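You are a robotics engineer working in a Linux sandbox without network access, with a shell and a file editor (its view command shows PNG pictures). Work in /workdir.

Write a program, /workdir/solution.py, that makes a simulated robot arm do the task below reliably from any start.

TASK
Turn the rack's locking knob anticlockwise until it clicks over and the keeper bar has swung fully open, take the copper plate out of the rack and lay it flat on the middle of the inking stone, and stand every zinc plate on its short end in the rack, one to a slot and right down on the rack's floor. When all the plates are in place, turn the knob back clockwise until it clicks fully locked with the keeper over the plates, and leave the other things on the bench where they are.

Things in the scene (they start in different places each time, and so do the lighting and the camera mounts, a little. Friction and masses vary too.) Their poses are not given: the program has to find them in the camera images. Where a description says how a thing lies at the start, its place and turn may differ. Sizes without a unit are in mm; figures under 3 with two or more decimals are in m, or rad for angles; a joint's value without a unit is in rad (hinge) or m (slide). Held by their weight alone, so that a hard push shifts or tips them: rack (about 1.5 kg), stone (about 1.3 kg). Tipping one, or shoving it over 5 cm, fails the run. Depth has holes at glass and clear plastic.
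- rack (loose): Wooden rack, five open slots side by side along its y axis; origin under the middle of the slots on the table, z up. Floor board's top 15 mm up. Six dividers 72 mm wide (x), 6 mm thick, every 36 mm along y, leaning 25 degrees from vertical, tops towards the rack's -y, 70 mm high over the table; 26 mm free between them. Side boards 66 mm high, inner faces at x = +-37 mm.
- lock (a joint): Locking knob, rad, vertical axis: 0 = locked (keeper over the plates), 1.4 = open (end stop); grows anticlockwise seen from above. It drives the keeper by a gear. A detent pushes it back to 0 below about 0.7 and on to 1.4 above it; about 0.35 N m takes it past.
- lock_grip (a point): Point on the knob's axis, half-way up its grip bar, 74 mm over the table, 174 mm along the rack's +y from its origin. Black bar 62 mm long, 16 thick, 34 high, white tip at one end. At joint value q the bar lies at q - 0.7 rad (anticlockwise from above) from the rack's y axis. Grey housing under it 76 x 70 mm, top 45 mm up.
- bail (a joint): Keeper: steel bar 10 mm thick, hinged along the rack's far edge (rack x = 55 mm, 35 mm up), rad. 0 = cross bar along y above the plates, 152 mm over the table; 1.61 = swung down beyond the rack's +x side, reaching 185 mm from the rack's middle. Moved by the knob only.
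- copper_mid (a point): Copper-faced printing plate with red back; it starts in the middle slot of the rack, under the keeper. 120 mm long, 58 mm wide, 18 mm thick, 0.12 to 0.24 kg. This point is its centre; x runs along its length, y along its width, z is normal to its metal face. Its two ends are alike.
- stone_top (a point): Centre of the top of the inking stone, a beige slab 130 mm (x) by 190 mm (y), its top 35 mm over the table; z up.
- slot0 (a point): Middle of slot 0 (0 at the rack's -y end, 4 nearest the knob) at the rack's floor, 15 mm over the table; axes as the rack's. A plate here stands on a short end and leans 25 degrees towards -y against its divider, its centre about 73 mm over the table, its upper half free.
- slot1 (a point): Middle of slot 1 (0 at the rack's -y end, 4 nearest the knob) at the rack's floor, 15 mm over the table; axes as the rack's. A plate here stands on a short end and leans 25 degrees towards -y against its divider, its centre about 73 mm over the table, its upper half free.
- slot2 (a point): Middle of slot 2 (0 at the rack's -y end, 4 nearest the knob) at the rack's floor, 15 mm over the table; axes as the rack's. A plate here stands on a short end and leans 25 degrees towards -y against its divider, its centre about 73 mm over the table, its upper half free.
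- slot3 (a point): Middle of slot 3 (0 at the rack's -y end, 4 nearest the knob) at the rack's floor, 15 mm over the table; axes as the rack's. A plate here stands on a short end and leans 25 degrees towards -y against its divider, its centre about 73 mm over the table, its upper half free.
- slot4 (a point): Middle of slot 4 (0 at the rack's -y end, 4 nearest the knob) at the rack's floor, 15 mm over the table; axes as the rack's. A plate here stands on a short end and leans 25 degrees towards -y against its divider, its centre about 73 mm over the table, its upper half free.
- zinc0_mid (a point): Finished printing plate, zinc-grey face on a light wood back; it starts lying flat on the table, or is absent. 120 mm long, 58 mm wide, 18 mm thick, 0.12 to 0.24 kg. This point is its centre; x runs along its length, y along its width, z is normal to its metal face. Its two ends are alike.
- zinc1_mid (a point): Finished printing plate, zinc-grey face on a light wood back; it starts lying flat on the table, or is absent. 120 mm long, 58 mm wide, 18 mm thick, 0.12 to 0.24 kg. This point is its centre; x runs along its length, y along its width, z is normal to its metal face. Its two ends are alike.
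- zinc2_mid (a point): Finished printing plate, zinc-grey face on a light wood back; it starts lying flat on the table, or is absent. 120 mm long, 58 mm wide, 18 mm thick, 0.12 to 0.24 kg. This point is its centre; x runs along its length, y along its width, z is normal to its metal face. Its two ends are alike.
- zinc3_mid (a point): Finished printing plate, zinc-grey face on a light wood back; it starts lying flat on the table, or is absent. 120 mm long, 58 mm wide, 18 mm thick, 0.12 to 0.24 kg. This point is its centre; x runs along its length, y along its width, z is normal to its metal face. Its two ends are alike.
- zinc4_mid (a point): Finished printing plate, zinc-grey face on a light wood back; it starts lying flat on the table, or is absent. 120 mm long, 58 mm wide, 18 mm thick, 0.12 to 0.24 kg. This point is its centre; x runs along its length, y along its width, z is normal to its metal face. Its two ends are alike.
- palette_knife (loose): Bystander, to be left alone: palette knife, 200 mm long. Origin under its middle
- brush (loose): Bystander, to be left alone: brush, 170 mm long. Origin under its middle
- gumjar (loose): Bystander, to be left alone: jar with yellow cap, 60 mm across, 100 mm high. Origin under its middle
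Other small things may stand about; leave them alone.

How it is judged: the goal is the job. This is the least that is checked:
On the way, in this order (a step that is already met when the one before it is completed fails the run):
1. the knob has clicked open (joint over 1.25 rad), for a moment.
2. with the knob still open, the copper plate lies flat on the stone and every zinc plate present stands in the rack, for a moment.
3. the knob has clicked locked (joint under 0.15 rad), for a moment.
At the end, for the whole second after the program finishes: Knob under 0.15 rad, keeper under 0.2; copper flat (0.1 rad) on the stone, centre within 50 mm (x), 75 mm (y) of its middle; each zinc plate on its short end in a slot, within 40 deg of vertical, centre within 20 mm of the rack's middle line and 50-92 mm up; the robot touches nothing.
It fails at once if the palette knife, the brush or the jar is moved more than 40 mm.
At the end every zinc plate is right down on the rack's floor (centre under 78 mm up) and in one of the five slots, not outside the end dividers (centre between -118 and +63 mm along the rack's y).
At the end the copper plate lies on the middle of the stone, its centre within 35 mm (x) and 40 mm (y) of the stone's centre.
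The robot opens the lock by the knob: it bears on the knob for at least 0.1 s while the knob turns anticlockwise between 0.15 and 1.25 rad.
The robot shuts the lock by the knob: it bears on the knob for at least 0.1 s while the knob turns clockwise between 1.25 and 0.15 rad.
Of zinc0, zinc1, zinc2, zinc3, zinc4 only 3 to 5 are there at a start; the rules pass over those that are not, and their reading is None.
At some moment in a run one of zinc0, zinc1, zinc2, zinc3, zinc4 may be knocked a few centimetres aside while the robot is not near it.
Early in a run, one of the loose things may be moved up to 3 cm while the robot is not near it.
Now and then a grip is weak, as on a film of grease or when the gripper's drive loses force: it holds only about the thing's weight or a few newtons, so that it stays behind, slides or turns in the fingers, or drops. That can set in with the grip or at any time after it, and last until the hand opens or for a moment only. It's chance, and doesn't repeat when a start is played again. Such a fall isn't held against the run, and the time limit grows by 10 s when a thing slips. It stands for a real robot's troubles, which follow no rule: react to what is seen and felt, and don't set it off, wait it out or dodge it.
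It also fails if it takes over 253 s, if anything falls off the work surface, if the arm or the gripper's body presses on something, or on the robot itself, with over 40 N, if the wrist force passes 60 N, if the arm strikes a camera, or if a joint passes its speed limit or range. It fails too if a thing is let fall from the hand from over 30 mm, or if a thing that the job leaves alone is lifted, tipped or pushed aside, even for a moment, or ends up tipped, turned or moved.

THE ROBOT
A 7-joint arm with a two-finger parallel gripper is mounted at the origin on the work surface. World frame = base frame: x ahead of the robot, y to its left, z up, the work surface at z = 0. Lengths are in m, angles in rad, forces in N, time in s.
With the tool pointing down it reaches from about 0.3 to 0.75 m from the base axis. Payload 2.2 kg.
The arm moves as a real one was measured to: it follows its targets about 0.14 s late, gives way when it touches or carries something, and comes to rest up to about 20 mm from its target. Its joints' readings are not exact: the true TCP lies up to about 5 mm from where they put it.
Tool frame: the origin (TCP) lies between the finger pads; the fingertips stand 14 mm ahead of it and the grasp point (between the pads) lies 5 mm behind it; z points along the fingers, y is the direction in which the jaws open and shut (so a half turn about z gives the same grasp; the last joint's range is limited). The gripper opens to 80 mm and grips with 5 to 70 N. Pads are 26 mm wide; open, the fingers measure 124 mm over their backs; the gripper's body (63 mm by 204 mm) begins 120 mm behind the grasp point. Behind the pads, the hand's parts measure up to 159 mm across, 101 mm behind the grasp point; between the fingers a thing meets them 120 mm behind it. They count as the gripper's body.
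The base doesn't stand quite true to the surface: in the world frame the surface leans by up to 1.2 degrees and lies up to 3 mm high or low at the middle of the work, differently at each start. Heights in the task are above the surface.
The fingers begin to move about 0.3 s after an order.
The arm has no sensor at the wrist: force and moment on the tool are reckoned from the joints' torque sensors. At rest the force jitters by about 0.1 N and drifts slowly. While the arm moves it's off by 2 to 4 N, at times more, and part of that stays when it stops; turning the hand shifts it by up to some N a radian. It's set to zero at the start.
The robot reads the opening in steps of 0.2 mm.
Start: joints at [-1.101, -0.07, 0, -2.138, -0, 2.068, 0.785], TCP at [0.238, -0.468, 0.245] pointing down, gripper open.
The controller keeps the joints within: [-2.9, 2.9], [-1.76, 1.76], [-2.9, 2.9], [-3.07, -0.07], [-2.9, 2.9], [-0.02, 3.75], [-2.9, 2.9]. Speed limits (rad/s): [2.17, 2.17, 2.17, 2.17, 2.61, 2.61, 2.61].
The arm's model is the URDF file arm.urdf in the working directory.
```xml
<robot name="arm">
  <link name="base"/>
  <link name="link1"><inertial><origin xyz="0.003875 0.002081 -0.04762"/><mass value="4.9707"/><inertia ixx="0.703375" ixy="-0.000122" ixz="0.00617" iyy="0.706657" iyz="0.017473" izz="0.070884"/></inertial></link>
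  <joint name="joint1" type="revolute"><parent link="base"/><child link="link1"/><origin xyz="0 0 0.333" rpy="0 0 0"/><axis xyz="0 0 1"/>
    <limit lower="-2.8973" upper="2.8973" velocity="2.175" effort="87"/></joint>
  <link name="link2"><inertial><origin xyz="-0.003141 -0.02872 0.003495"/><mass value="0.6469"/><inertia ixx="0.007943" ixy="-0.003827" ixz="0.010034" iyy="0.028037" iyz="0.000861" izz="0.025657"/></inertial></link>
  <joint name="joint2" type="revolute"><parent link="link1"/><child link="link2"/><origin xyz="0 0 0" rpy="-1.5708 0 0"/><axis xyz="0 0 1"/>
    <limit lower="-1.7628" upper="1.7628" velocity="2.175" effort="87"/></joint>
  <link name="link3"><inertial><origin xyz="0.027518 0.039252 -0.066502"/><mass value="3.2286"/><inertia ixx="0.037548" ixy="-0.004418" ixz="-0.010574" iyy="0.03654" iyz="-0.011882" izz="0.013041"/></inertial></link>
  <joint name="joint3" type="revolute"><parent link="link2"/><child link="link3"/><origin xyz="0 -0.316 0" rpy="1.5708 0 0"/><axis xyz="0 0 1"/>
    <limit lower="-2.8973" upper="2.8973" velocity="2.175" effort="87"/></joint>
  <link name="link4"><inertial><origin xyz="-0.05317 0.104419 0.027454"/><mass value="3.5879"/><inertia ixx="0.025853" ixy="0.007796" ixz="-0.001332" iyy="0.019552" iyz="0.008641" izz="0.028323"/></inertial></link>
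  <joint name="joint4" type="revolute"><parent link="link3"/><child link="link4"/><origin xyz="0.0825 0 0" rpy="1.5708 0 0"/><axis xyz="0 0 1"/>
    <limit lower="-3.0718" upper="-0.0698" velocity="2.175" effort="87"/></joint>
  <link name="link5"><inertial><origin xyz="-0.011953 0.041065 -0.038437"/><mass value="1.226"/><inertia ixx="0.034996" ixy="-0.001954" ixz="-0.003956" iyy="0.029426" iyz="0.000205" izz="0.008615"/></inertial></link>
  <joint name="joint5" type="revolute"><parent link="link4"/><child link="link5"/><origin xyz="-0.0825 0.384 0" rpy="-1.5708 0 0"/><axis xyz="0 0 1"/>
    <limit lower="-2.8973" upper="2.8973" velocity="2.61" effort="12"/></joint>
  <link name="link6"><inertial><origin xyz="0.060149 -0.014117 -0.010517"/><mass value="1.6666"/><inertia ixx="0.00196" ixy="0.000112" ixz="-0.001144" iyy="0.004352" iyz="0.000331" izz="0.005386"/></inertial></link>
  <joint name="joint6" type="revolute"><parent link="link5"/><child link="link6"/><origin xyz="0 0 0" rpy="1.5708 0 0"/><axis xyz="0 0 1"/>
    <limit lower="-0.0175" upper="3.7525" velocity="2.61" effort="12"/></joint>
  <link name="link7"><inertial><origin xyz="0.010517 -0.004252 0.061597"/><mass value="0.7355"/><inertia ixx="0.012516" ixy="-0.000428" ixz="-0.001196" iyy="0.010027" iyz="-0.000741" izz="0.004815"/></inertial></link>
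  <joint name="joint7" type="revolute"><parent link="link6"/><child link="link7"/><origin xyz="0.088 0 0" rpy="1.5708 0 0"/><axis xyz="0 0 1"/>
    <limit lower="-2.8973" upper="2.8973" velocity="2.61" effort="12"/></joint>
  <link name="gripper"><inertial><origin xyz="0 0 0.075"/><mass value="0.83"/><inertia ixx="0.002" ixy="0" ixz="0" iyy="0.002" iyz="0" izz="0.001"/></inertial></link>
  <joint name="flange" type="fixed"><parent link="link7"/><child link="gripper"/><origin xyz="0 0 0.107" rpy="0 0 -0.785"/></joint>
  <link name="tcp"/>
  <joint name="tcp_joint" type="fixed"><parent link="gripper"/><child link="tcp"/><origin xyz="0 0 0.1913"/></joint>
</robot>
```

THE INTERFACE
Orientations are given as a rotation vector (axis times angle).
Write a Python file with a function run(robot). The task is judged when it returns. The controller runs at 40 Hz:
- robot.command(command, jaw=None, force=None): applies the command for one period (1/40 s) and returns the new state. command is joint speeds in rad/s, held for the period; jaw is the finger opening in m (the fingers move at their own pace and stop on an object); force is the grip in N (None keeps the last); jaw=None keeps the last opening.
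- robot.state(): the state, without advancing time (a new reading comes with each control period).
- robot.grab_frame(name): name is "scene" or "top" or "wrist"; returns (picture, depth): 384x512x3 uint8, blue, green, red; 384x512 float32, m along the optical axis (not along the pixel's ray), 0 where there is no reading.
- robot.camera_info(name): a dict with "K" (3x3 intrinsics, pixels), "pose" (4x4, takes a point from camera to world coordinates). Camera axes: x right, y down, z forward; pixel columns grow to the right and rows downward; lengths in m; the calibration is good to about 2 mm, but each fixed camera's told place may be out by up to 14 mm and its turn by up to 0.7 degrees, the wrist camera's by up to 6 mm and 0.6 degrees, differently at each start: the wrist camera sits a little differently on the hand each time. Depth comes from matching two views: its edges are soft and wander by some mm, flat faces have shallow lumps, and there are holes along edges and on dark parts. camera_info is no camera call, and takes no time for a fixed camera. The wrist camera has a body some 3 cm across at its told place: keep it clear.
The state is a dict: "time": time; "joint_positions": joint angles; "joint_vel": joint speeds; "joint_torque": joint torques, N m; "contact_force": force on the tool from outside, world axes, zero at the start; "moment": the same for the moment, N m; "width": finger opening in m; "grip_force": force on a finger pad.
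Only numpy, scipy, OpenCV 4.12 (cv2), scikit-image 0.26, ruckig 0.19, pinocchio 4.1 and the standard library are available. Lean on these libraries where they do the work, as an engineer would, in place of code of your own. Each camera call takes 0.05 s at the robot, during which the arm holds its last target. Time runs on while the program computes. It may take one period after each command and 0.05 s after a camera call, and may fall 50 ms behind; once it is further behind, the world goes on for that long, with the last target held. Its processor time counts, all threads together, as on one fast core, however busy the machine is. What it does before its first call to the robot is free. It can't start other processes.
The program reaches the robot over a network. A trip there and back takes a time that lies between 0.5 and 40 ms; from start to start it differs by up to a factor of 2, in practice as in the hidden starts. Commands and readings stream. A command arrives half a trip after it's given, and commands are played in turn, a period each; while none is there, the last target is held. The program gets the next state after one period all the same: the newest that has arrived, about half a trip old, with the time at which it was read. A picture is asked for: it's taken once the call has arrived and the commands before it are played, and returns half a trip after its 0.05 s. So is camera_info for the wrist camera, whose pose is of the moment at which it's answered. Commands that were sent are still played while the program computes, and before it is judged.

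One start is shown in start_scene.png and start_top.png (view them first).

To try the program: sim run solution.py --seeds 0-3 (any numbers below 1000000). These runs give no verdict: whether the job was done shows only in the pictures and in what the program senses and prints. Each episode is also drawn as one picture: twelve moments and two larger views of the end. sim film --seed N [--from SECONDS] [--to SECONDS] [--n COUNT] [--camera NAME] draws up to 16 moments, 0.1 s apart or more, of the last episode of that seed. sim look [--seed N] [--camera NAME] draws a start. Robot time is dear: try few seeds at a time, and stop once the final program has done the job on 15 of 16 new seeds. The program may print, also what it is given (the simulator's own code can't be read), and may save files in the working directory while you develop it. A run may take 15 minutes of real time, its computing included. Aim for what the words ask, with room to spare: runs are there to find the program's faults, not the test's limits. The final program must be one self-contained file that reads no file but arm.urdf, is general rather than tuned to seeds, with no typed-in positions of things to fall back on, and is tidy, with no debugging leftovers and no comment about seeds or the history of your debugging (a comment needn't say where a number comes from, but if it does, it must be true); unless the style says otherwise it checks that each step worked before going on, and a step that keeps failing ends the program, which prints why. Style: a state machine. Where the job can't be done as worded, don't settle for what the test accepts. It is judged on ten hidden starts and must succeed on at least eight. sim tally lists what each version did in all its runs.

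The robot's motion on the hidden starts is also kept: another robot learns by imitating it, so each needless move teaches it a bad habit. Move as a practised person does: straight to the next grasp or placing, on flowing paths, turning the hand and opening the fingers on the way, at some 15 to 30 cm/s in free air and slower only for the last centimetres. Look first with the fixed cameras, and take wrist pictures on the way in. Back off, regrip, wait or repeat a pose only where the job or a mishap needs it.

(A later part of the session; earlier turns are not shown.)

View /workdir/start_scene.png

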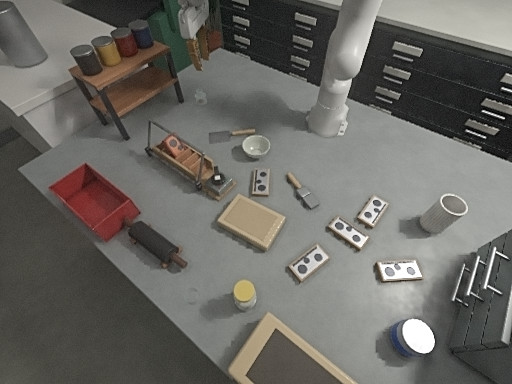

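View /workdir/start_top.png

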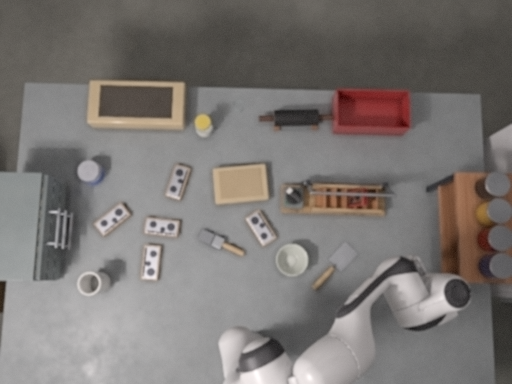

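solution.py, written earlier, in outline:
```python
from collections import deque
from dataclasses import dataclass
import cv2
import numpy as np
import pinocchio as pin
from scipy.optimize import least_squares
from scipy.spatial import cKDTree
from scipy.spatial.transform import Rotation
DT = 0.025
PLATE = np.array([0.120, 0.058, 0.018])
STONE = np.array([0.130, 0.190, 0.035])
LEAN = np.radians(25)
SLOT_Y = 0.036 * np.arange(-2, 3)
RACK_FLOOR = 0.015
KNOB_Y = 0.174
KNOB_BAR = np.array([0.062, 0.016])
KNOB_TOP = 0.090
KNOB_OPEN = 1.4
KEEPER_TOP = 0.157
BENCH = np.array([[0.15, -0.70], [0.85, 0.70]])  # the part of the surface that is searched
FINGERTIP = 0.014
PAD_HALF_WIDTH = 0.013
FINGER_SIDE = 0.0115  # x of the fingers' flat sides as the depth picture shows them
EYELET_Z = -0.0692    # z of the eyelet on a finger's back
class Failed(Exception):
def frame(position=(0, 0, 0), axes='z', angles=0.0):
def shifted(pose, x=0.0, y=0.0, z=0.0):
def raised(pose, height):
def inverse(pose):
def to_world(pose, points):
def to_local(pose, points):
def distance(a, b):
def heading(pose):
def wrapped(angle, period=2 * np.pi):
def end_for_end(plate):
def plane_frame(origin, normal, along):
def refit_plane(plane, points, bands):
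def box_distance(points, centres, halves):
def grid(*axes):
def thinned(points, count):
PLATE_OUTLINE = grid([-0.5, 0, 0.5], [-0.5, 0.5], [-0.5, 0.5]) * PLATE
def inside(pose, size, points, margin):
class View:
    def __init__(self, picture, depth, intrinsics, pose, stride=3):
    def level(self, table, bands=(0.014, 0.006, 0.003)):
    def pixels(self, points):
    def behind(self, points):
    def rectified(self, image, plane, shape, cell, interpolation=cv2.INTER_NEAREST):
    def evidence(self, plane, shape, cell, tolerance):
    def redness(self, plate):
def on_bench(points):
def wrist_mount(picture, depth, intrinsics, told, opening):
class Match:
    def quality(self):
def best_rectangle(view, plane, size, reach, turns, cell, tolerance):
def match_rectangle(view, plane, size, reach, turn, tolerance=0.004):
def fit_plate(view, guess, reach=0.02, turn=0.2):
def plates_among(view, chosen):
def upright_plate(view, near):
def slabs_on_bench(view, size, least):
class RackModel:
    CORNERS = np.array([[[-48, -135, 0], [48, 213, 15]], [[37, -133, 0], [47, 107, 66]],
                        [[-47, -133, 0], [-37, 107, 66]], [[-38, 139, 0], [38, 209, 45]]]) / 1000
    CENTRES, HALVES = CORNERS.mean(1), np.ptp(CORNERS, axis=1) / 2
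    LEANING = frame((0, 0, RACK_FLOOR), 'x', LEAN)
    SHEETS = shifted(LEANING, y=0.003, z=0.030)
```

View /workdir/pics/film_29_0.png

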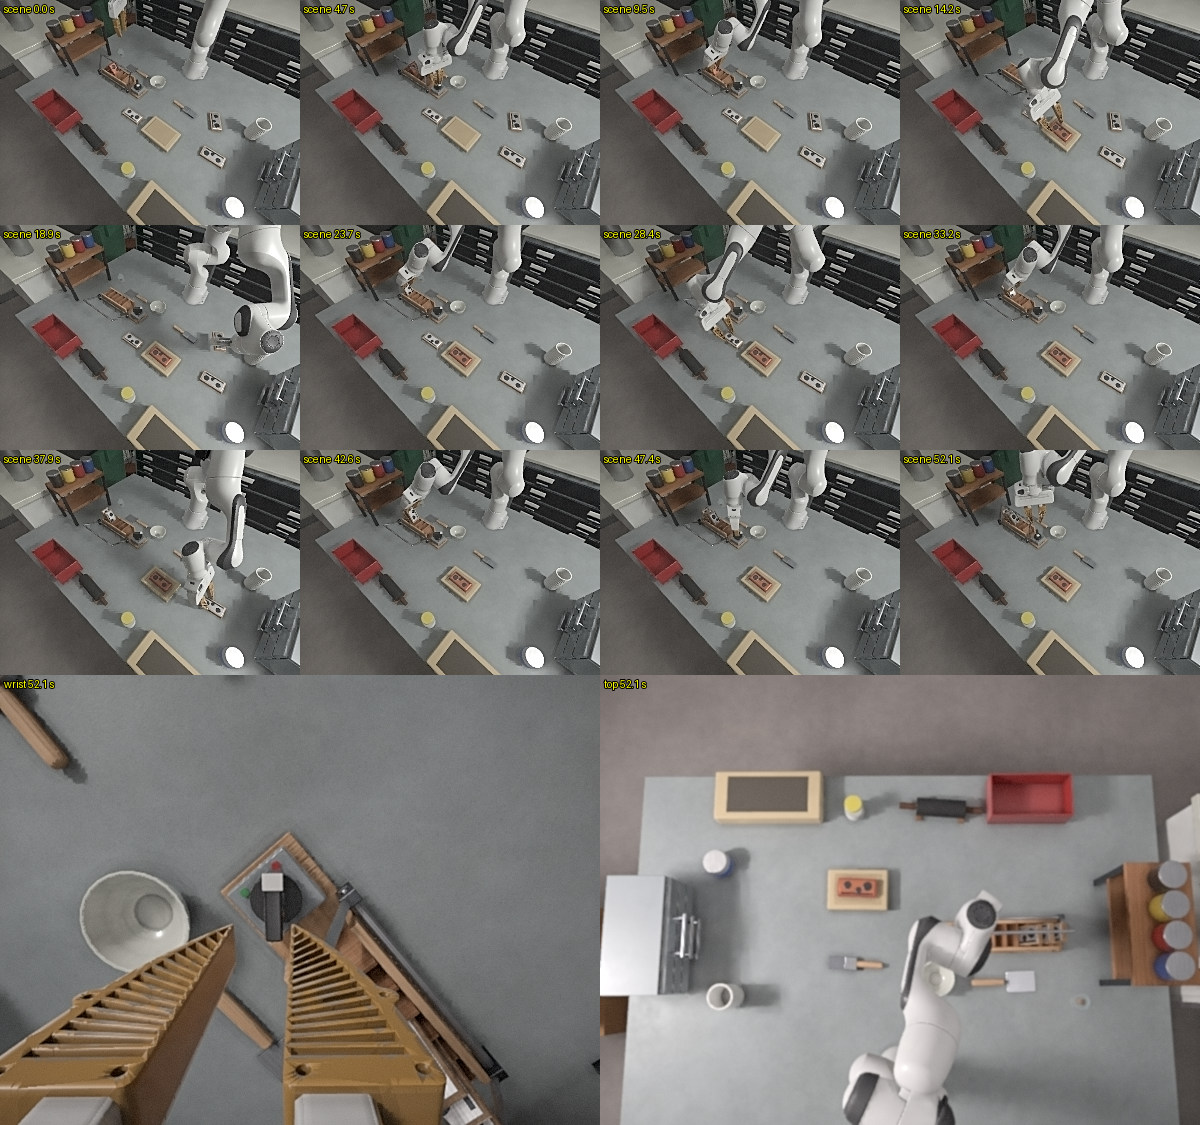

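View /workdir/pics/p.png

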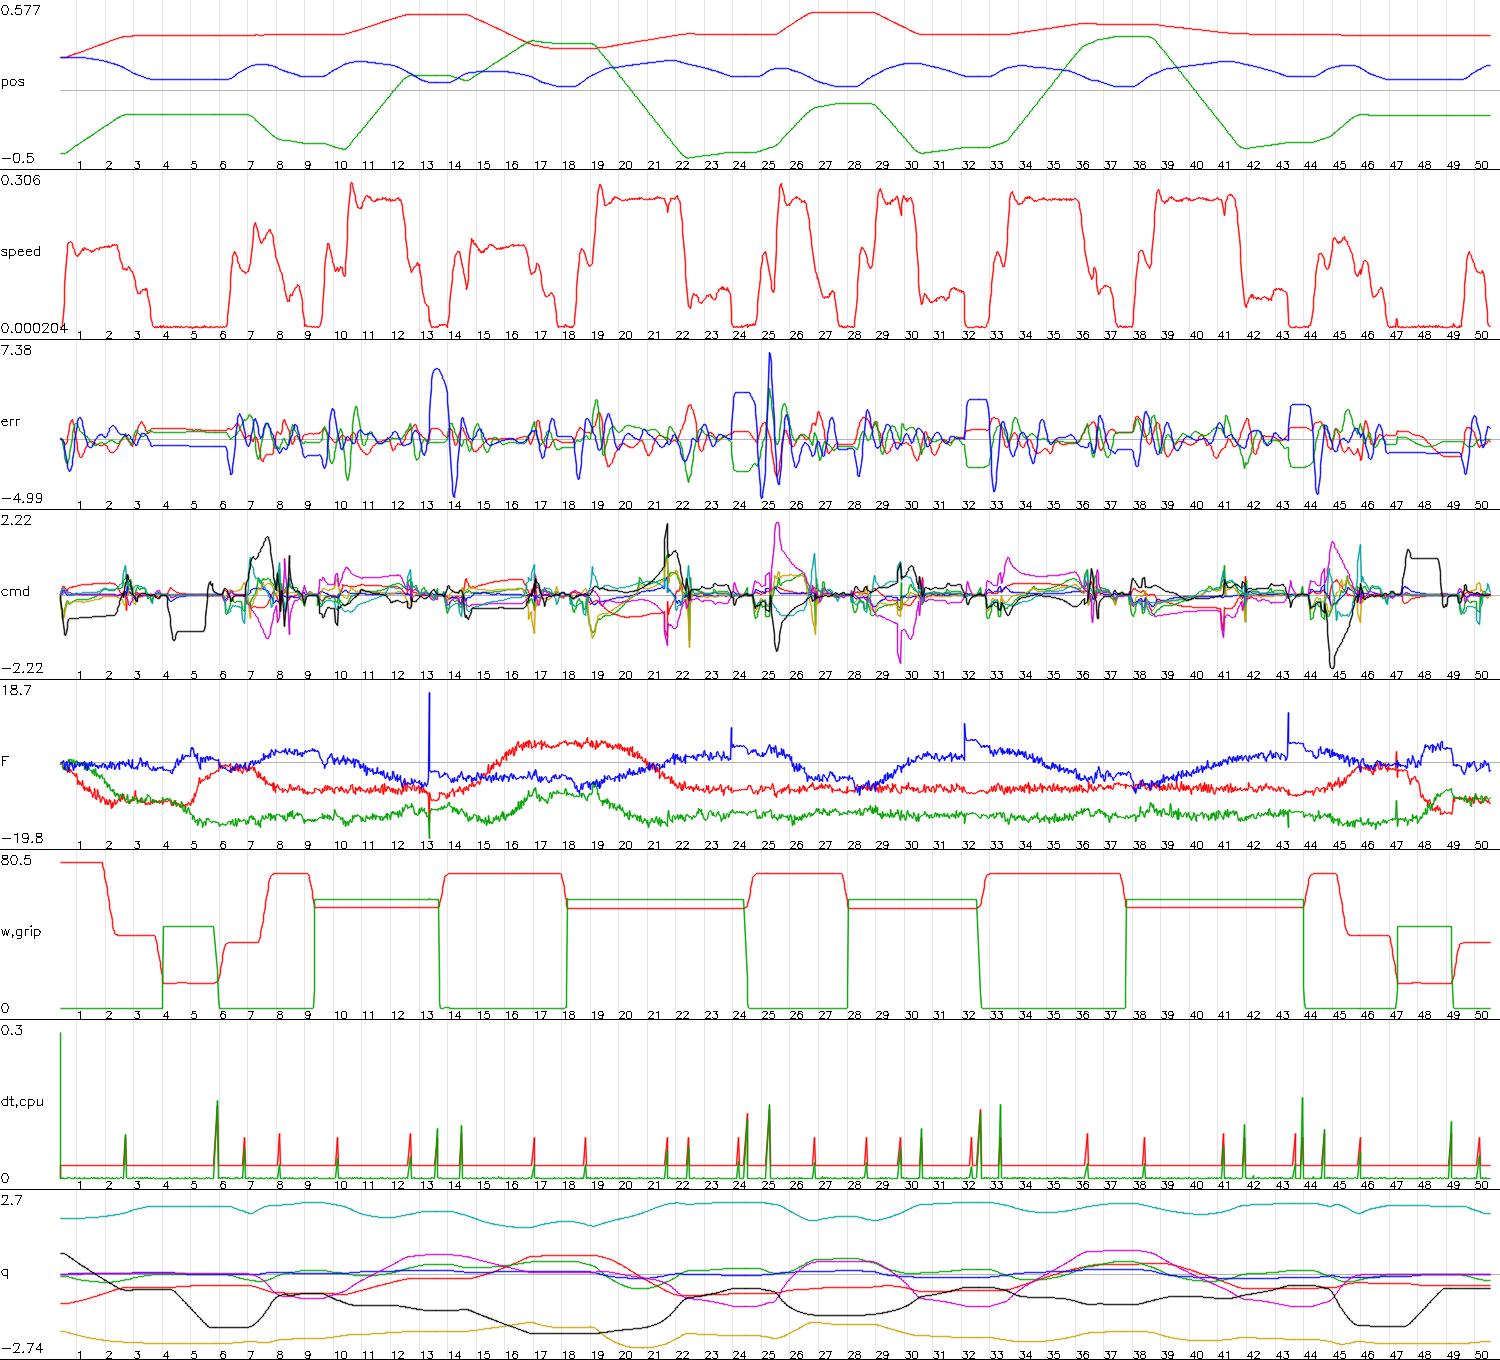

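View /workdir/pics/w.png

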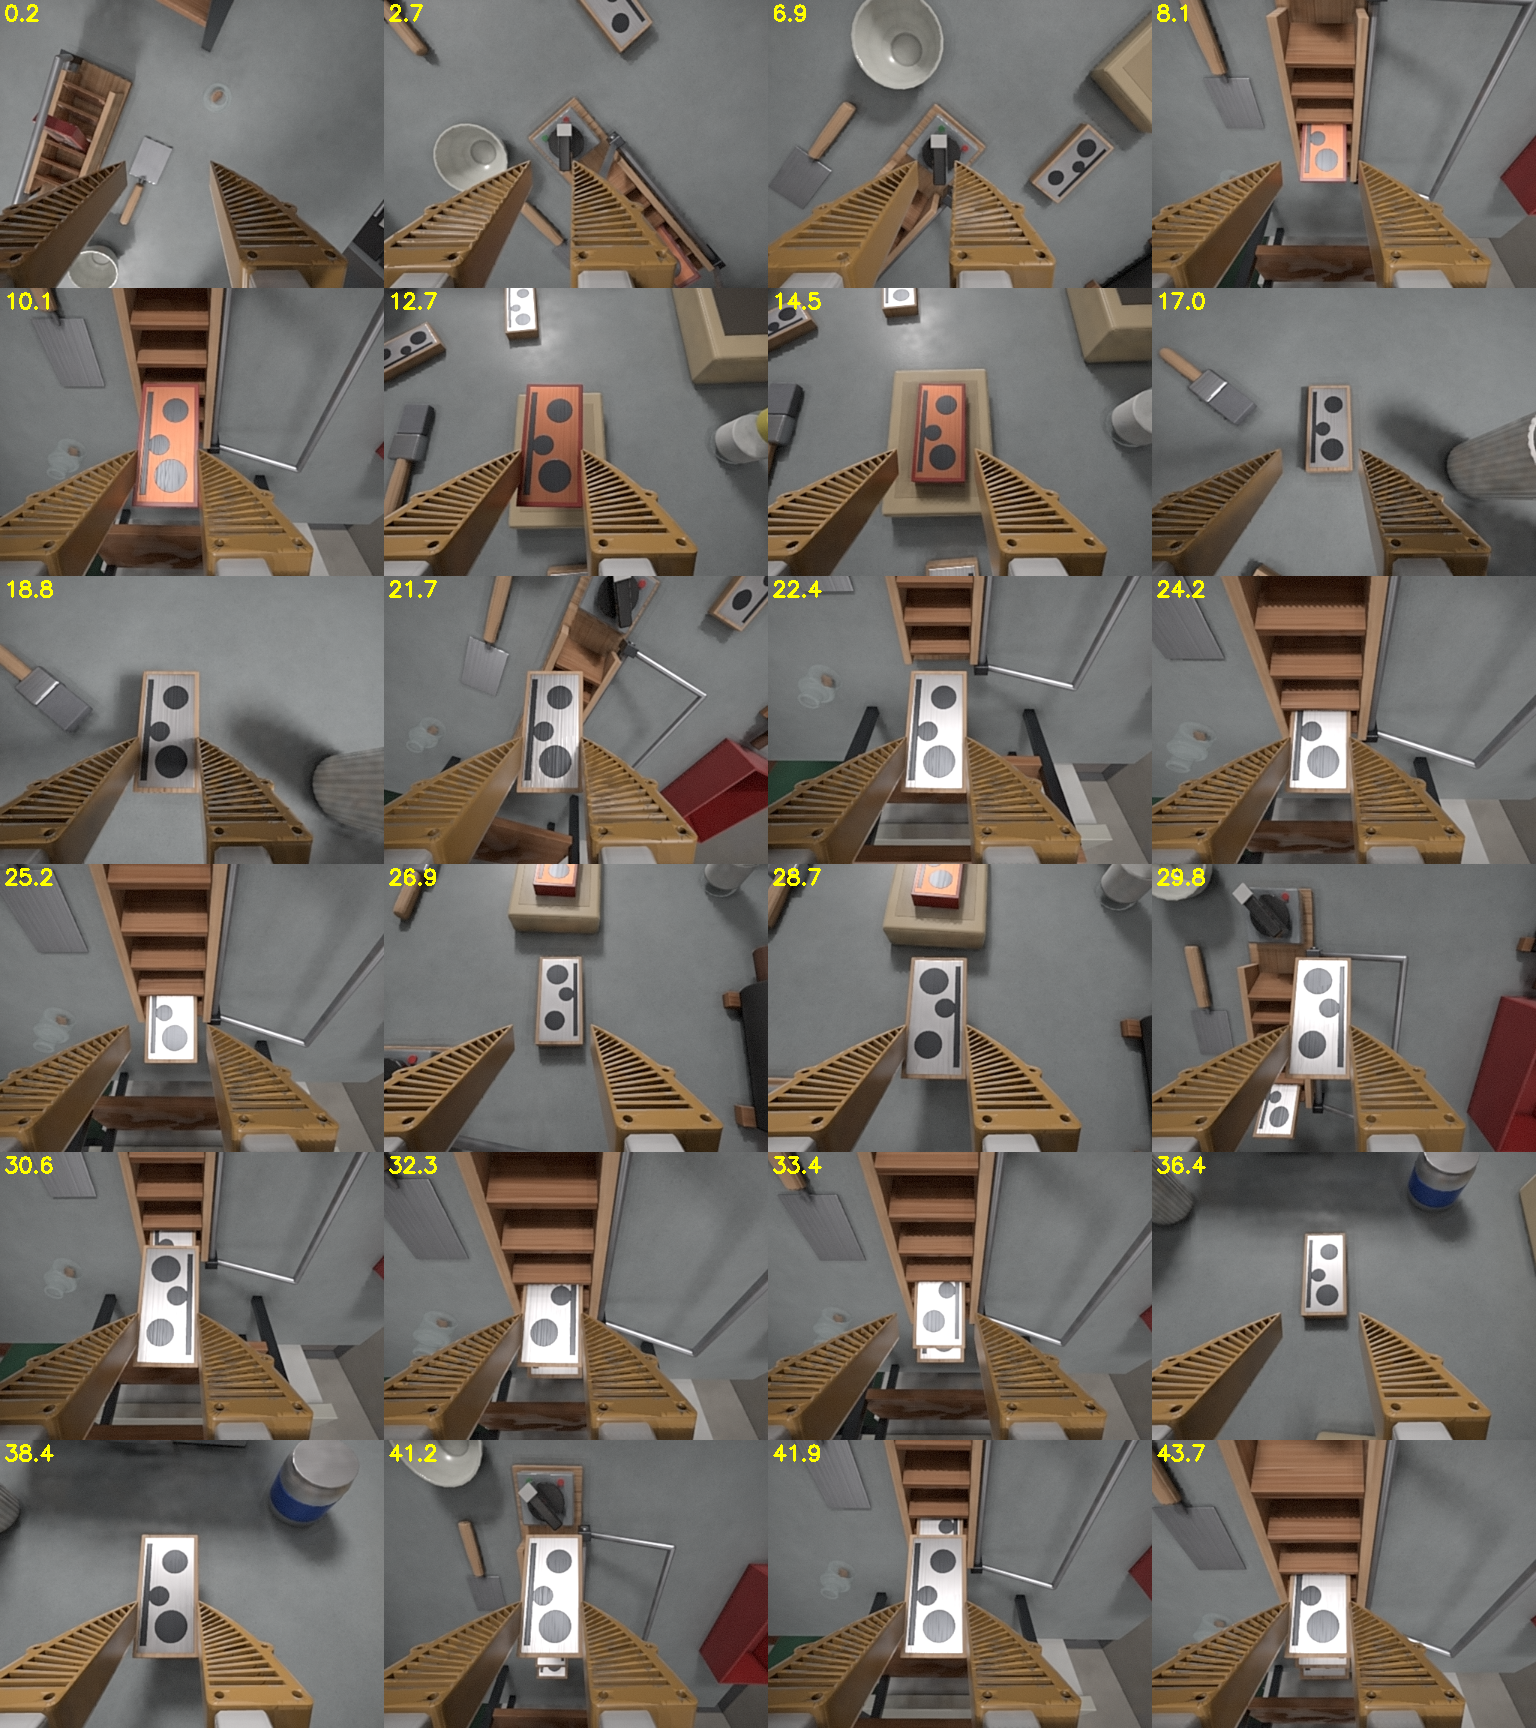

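```bash
cd /workdir; cat > dev/t3.py <<'E'
import sys,time,glob,pickle;sys.path.insert(0,'.')
from solution import *
import solution
np.set_printoptions(precision=3,suppress=True,linewidth=200)
kin=Kinematics()
class R:
    def __init__(s,d):s.d=d
    def state(s):return s.d['state2']
    def camera_info(s,n):return {k:v.copy() for k,v in s.d[n+'_info'].items()}
    def grab_frame(s,n):return s.d[n][0]
for f in sorted(glob.glob('data/cap_*.pkl')):
    j=Job(R(pickle.load(open(f,'rb'))));j.survey();o=j.obstacles
    held=inverse(grasp_on(np.eye(4)));pl=shifted(slot_pose(j.rack,0,LEAN,.06),x=-.062);h=pl@inverse(held)
    far=j.fixtures;cl=hand_clearance(far,h,WIDE);cp=box_distance(to_local(pl,far),np.zeros((1,3)),PLATE/2).min()
    out=[]
    for p in j.lying:
        g=plan_grasp(kin,[p,end_for_end(p)],o,j.knob_grasp(.7))
        c=[hand_clearance(o[~inside(p,PLATE,o,m)],g.pose,g.opening)*1000 for m in (.005,.009)] if g else 0
        out.append('None' if g is None else '[%.1f yaw %.0f t%.0f c %.0f/%.0f r%.2f]'%(g.cost,np.degrees(hand_vector(g.pose)[3]),np.degrees(hand_vector(g.pose)[4]),*c,kin.room(g.pose)))
    print(j.rack[:2,3],'shelf %.3f %.3f room %.2f'%(cl,cp,kin.room(h)),*out)
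sh=far[(far[:,1]<-.5)];print(sh.min(0),sh.max(0))
E
OMP_NUM_THREADS=1 python dev/t3.py
```

```text
[ 0.506 -0.309] shelf 0.030 0.140 room 0.91 [0.7 yaw 123 t31 c 14/30 r1.02] [2.1 yaw 230 t29 c 24/30 r0.28] [1.1 yaw 131 t31 c 29/30 r0.41]
[ 0.431 -0.326] shelf 0.030 0.129 room 0.67 [1.1 yaw 104 t30 c 15/30 r0.69] [0.9 yaw 127 t29 c 29/29 r0.64] [3.8 yaw 103 t30 c 0/19 r0.72]
[ 0.446 -0.328] shelf 0.030 0.129 room 0.76 [2.7 yaw 75 t42 c 11/30 r0.38] [0.8 yaw 167 t31 c 12/12 r0.57] [2.6 yaw 117 t43 c 9/15 r0.42]
[ 0.397 -0.353] shelf 0.030 0.095 room 0.68 [1.6 yaw 215 t30 c 30/30 r0.55] [2.5 yaw 94 t43 c 14/18 r0.75] [0.2 yaw 94 t31 c 26/30 r1.01]
[ 0.48  -0.389] shelf 0.030 0.071 room 0.98 [2.4 yaw 82 t41 c 6/13 r0.65] [0.7 yaw 117 t31 c 24/24 r0.79] [1.7 yaw 147 t31 c 7/30 r0.58] [0.8 yaw 112 t31 c 18/30 r0.96] [3.3 yaw 133 t31 c 2/25 r0.64]
[ 0.504 -0.395] shelf 0.030 0.068 room 1.10 [1.1 yaw 115 t30 c 30/30 r1.00] [3.8 yaw 221 t43 c 15/30 r0.47] [1.2 yaw 166 t31 c 23/30 r0.72] [1.2 yaw 21 t29 c 27/30 r0.28]
[ 0.421 -0.353] shelf 0.030 0.095 room 0.72 [1.3 yaw 199 t30 c 30/30 r0.36] [1.1 yaw 168 t30 c 30/30 r0.88] [0.9 yaw 80 t29 c 14/30 r0.76] [1.8 yaw 198 t30 c 30/30 r0.24] [2.6 yaw 71 t41 c 10/30 r0.62]
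[ 0.566 -0.261] shelf 0.030 0.185 room 1.01 [2.9 yaw 52 t30 c 5/30 r0.24] [0.9 yaw 27 t30 c 23/23 r0.31] [1.8 yaw 29 t22 c 30/30 r0.37] [1.4 yaw 204 t30 c 10/16 r0.58] [0.6 yaw 140 t31 c 16/30 r0.87]
[ 0.409 -0.365] shelf 0.030 0.086 room 0.74 [4.8 yaw 49 t31 c -1/30 r0.29] [1.5 yaw 204 t29 c 30/30 r0.37] [2.5 yaw 169 t40 c 8/13 r0.91] [3.5 yaw 157 t30 c 3/30 r0.63]
[ 0.397 -0.305] shelf 0.030 0.146 room 0.57 [1.2 yaw -2 t29 c 9/17 r0.34] [0.3 yaw 68 t30 c 15/15 r0.50] [1.1 yaw 156 t31 c 16/30 r0.88] [2.7 yaw 145 t43 c 11/30 r0.93]
[ 0.572 -0.272] shelf 0.030 0.167 room 1.09 [1.4 yaw 184 t30 c 30/30 r0.70] [0.7 yaw 40 t30 c 18/30 r0.38] [2.0 yaw 45 t30 c 30/30 r0.25]
[ 0.363 -0.362] shelf 0.030 0.089 room 0.61 [3.5 yaw 50 t30 c 5/5 r0.24] [0.6 yaw 72 t30 c 30/30 r0.68] [3.7 yaw -26 t22 c 15/18 r0.24] [3.2 yaw 121 t30 c 2/13 r0.79]
[ 0.467 -0.179] shelf 0.030 0.272 room 0.55 [1.7 yaw -4 t23 c 30/30 r0.50] [1.8 yaw -37 t24 c 12/12 r0.30] [1.3 yaw 119 t29 c 9/9 r0.32] [3.4 yaw 101 t39 c 3/3 r0.45]
[ 0.527 -0.196] shelf 0.030 0.234 room 0.79 [4.2 yaw 263 t23 c 10/10 r0.11] [2.0 yaw 75 t30 c 15/15 r0.24] [2.2 yaw 127 t29 c 6/30 r0.83] [1.0 yaw 179 t30 c 18/30 r0.63] [3.1 yaw 91 t29 c 3/3 r0.42]
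[ 0.494 -0.391] shelf 0.030 0.058 room 1.03 [3.4 yaw 31 t22 c 4/30 r0.52] [0.7 yaw 113 t30 c 16/30 r0.95] [0.7 yaw 122 t30 c 13/30 r0.88]
[ 0.408 -0.257] shelf 0.030 0.189 room 0.52 [1.2 yaw 68 t31 c 8/15 r0.45] [0.5 yaw 63 t31 c 9/30 r0.78] [0.8 yaw 106 t31 c 30/30 r0.92] [1.3 yaw 197 t29 c 30/30 r0.42] [3.3 yaw 97 t31 c 4/10 r0.33]
[ 0.496 -0.381] shelf 0.030 0.066 room 0.98 [1.3 yaw -1 t31 c 16/16 r0.41] [6.2 yaw 64 t22 c 2/26 r0.26] [4.7 yaw 78 t22 c 8/15 r0.31] [1.6 yaw 18 t23 c 26/26 r0.48] [4.0 yaw 146 t30 c 1/11 r0.89]
[ 0.588 -0.296] shelf 0.030 0.147 room 1.16 [0.7 yaw 106 t31 c 30/30 r0.91] [1.0 yaw 82 t31 c 10/30 r0.68] [3.6 yaw 83 t31 c 1/9 r0.34]
[ 0.516 -0.251] shelf 0.030 0.192 room 0.81 [0.5 yaw 95 t30 c 12/24 r0.94] [4.0 yaw 100 t30 c 1/30 r0.87] [0.8 yaw 137 t29 c 17/30 r0.75] [1.5 yaw 191 t29 c 16/16 r0.72]
[ 0.577 -0.199] shelf 0.030 0.224 room 0.99 [3.8 yaw 110 t31 c 2/30 r0.87] [2.1 yaw 145 t30 c 7/20 r0.84] [1.5 yaw 200 t30 c 28/28 r0.61]
[ 0.404 -0.23 ] shelf 0.030 0.231 room 0.44 [0.6 yaw 118 t29 c 13/30 r1.00] [1.8 yaw 176 t29 c 7/30 r0.61] [0.9 yaw 67 t22 c 9/9 r0.43]
[ 0.566 -0.269] shelf 0.030 0.182 room 1.06 [1.0 yaw 50 t29 c 16/30 r0.28] [1.3 yaw 159 t31 c 12/30 r0.67] [0.5 yaw 86 t30 c 28/30 r0.95]
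[ 0.377 -0.348] shelf 0.030 0.102 room 0.62 [1.4 yaw 187 t31 c 30/30 r0.73] [0.8 yaw 130 t30 c 29/29 r0.95] [1.4 yaw 167 t31 c 30/30 r0.85] [1.4 yaw 132 t22 c 30/30 r0.60]
[ 0.511 -0.415] shelf 0.030 0.051 room 1.13 [1.2 yaw 134 t29 c 21/30 r0.82] [2.2 yaw 67 t40 c 7/13 r0.74] [1.6 yaw 192 t30 c 30/30 r0.77] [1.3 yaw 170 t29 c 29/30 r0.84] [3.0 yaw 217 t30 c 15/30 r0.19]
[ 0.48  -0.419] shelf 0.030 0.043 room 1.04 [1.1 yaw 30 t31 c 30/30 r0.33] [2.7 yaw 226 t29 c 8/8 r0.46] [1.5 yaw 195 t29 c 30/30 r0.61] [2.1 yaw 54 t31 c 22/30 r0.21]
[ 0.376 -0.36 ] shelf 0.030 0.098 room 0.65 [3.5 yaw 110 t30 c 2/26 r0.80] [4.3 yaw 165 t31 c 1/28 r0.82] [1.0 yaw 136 t30 c 15/18 r0.94] [1.4 yaw 40 t29 c 12/12 r0.33]
[ 0.252 -0.7    0.046] [ 0.847 -0.545  0.345]
```

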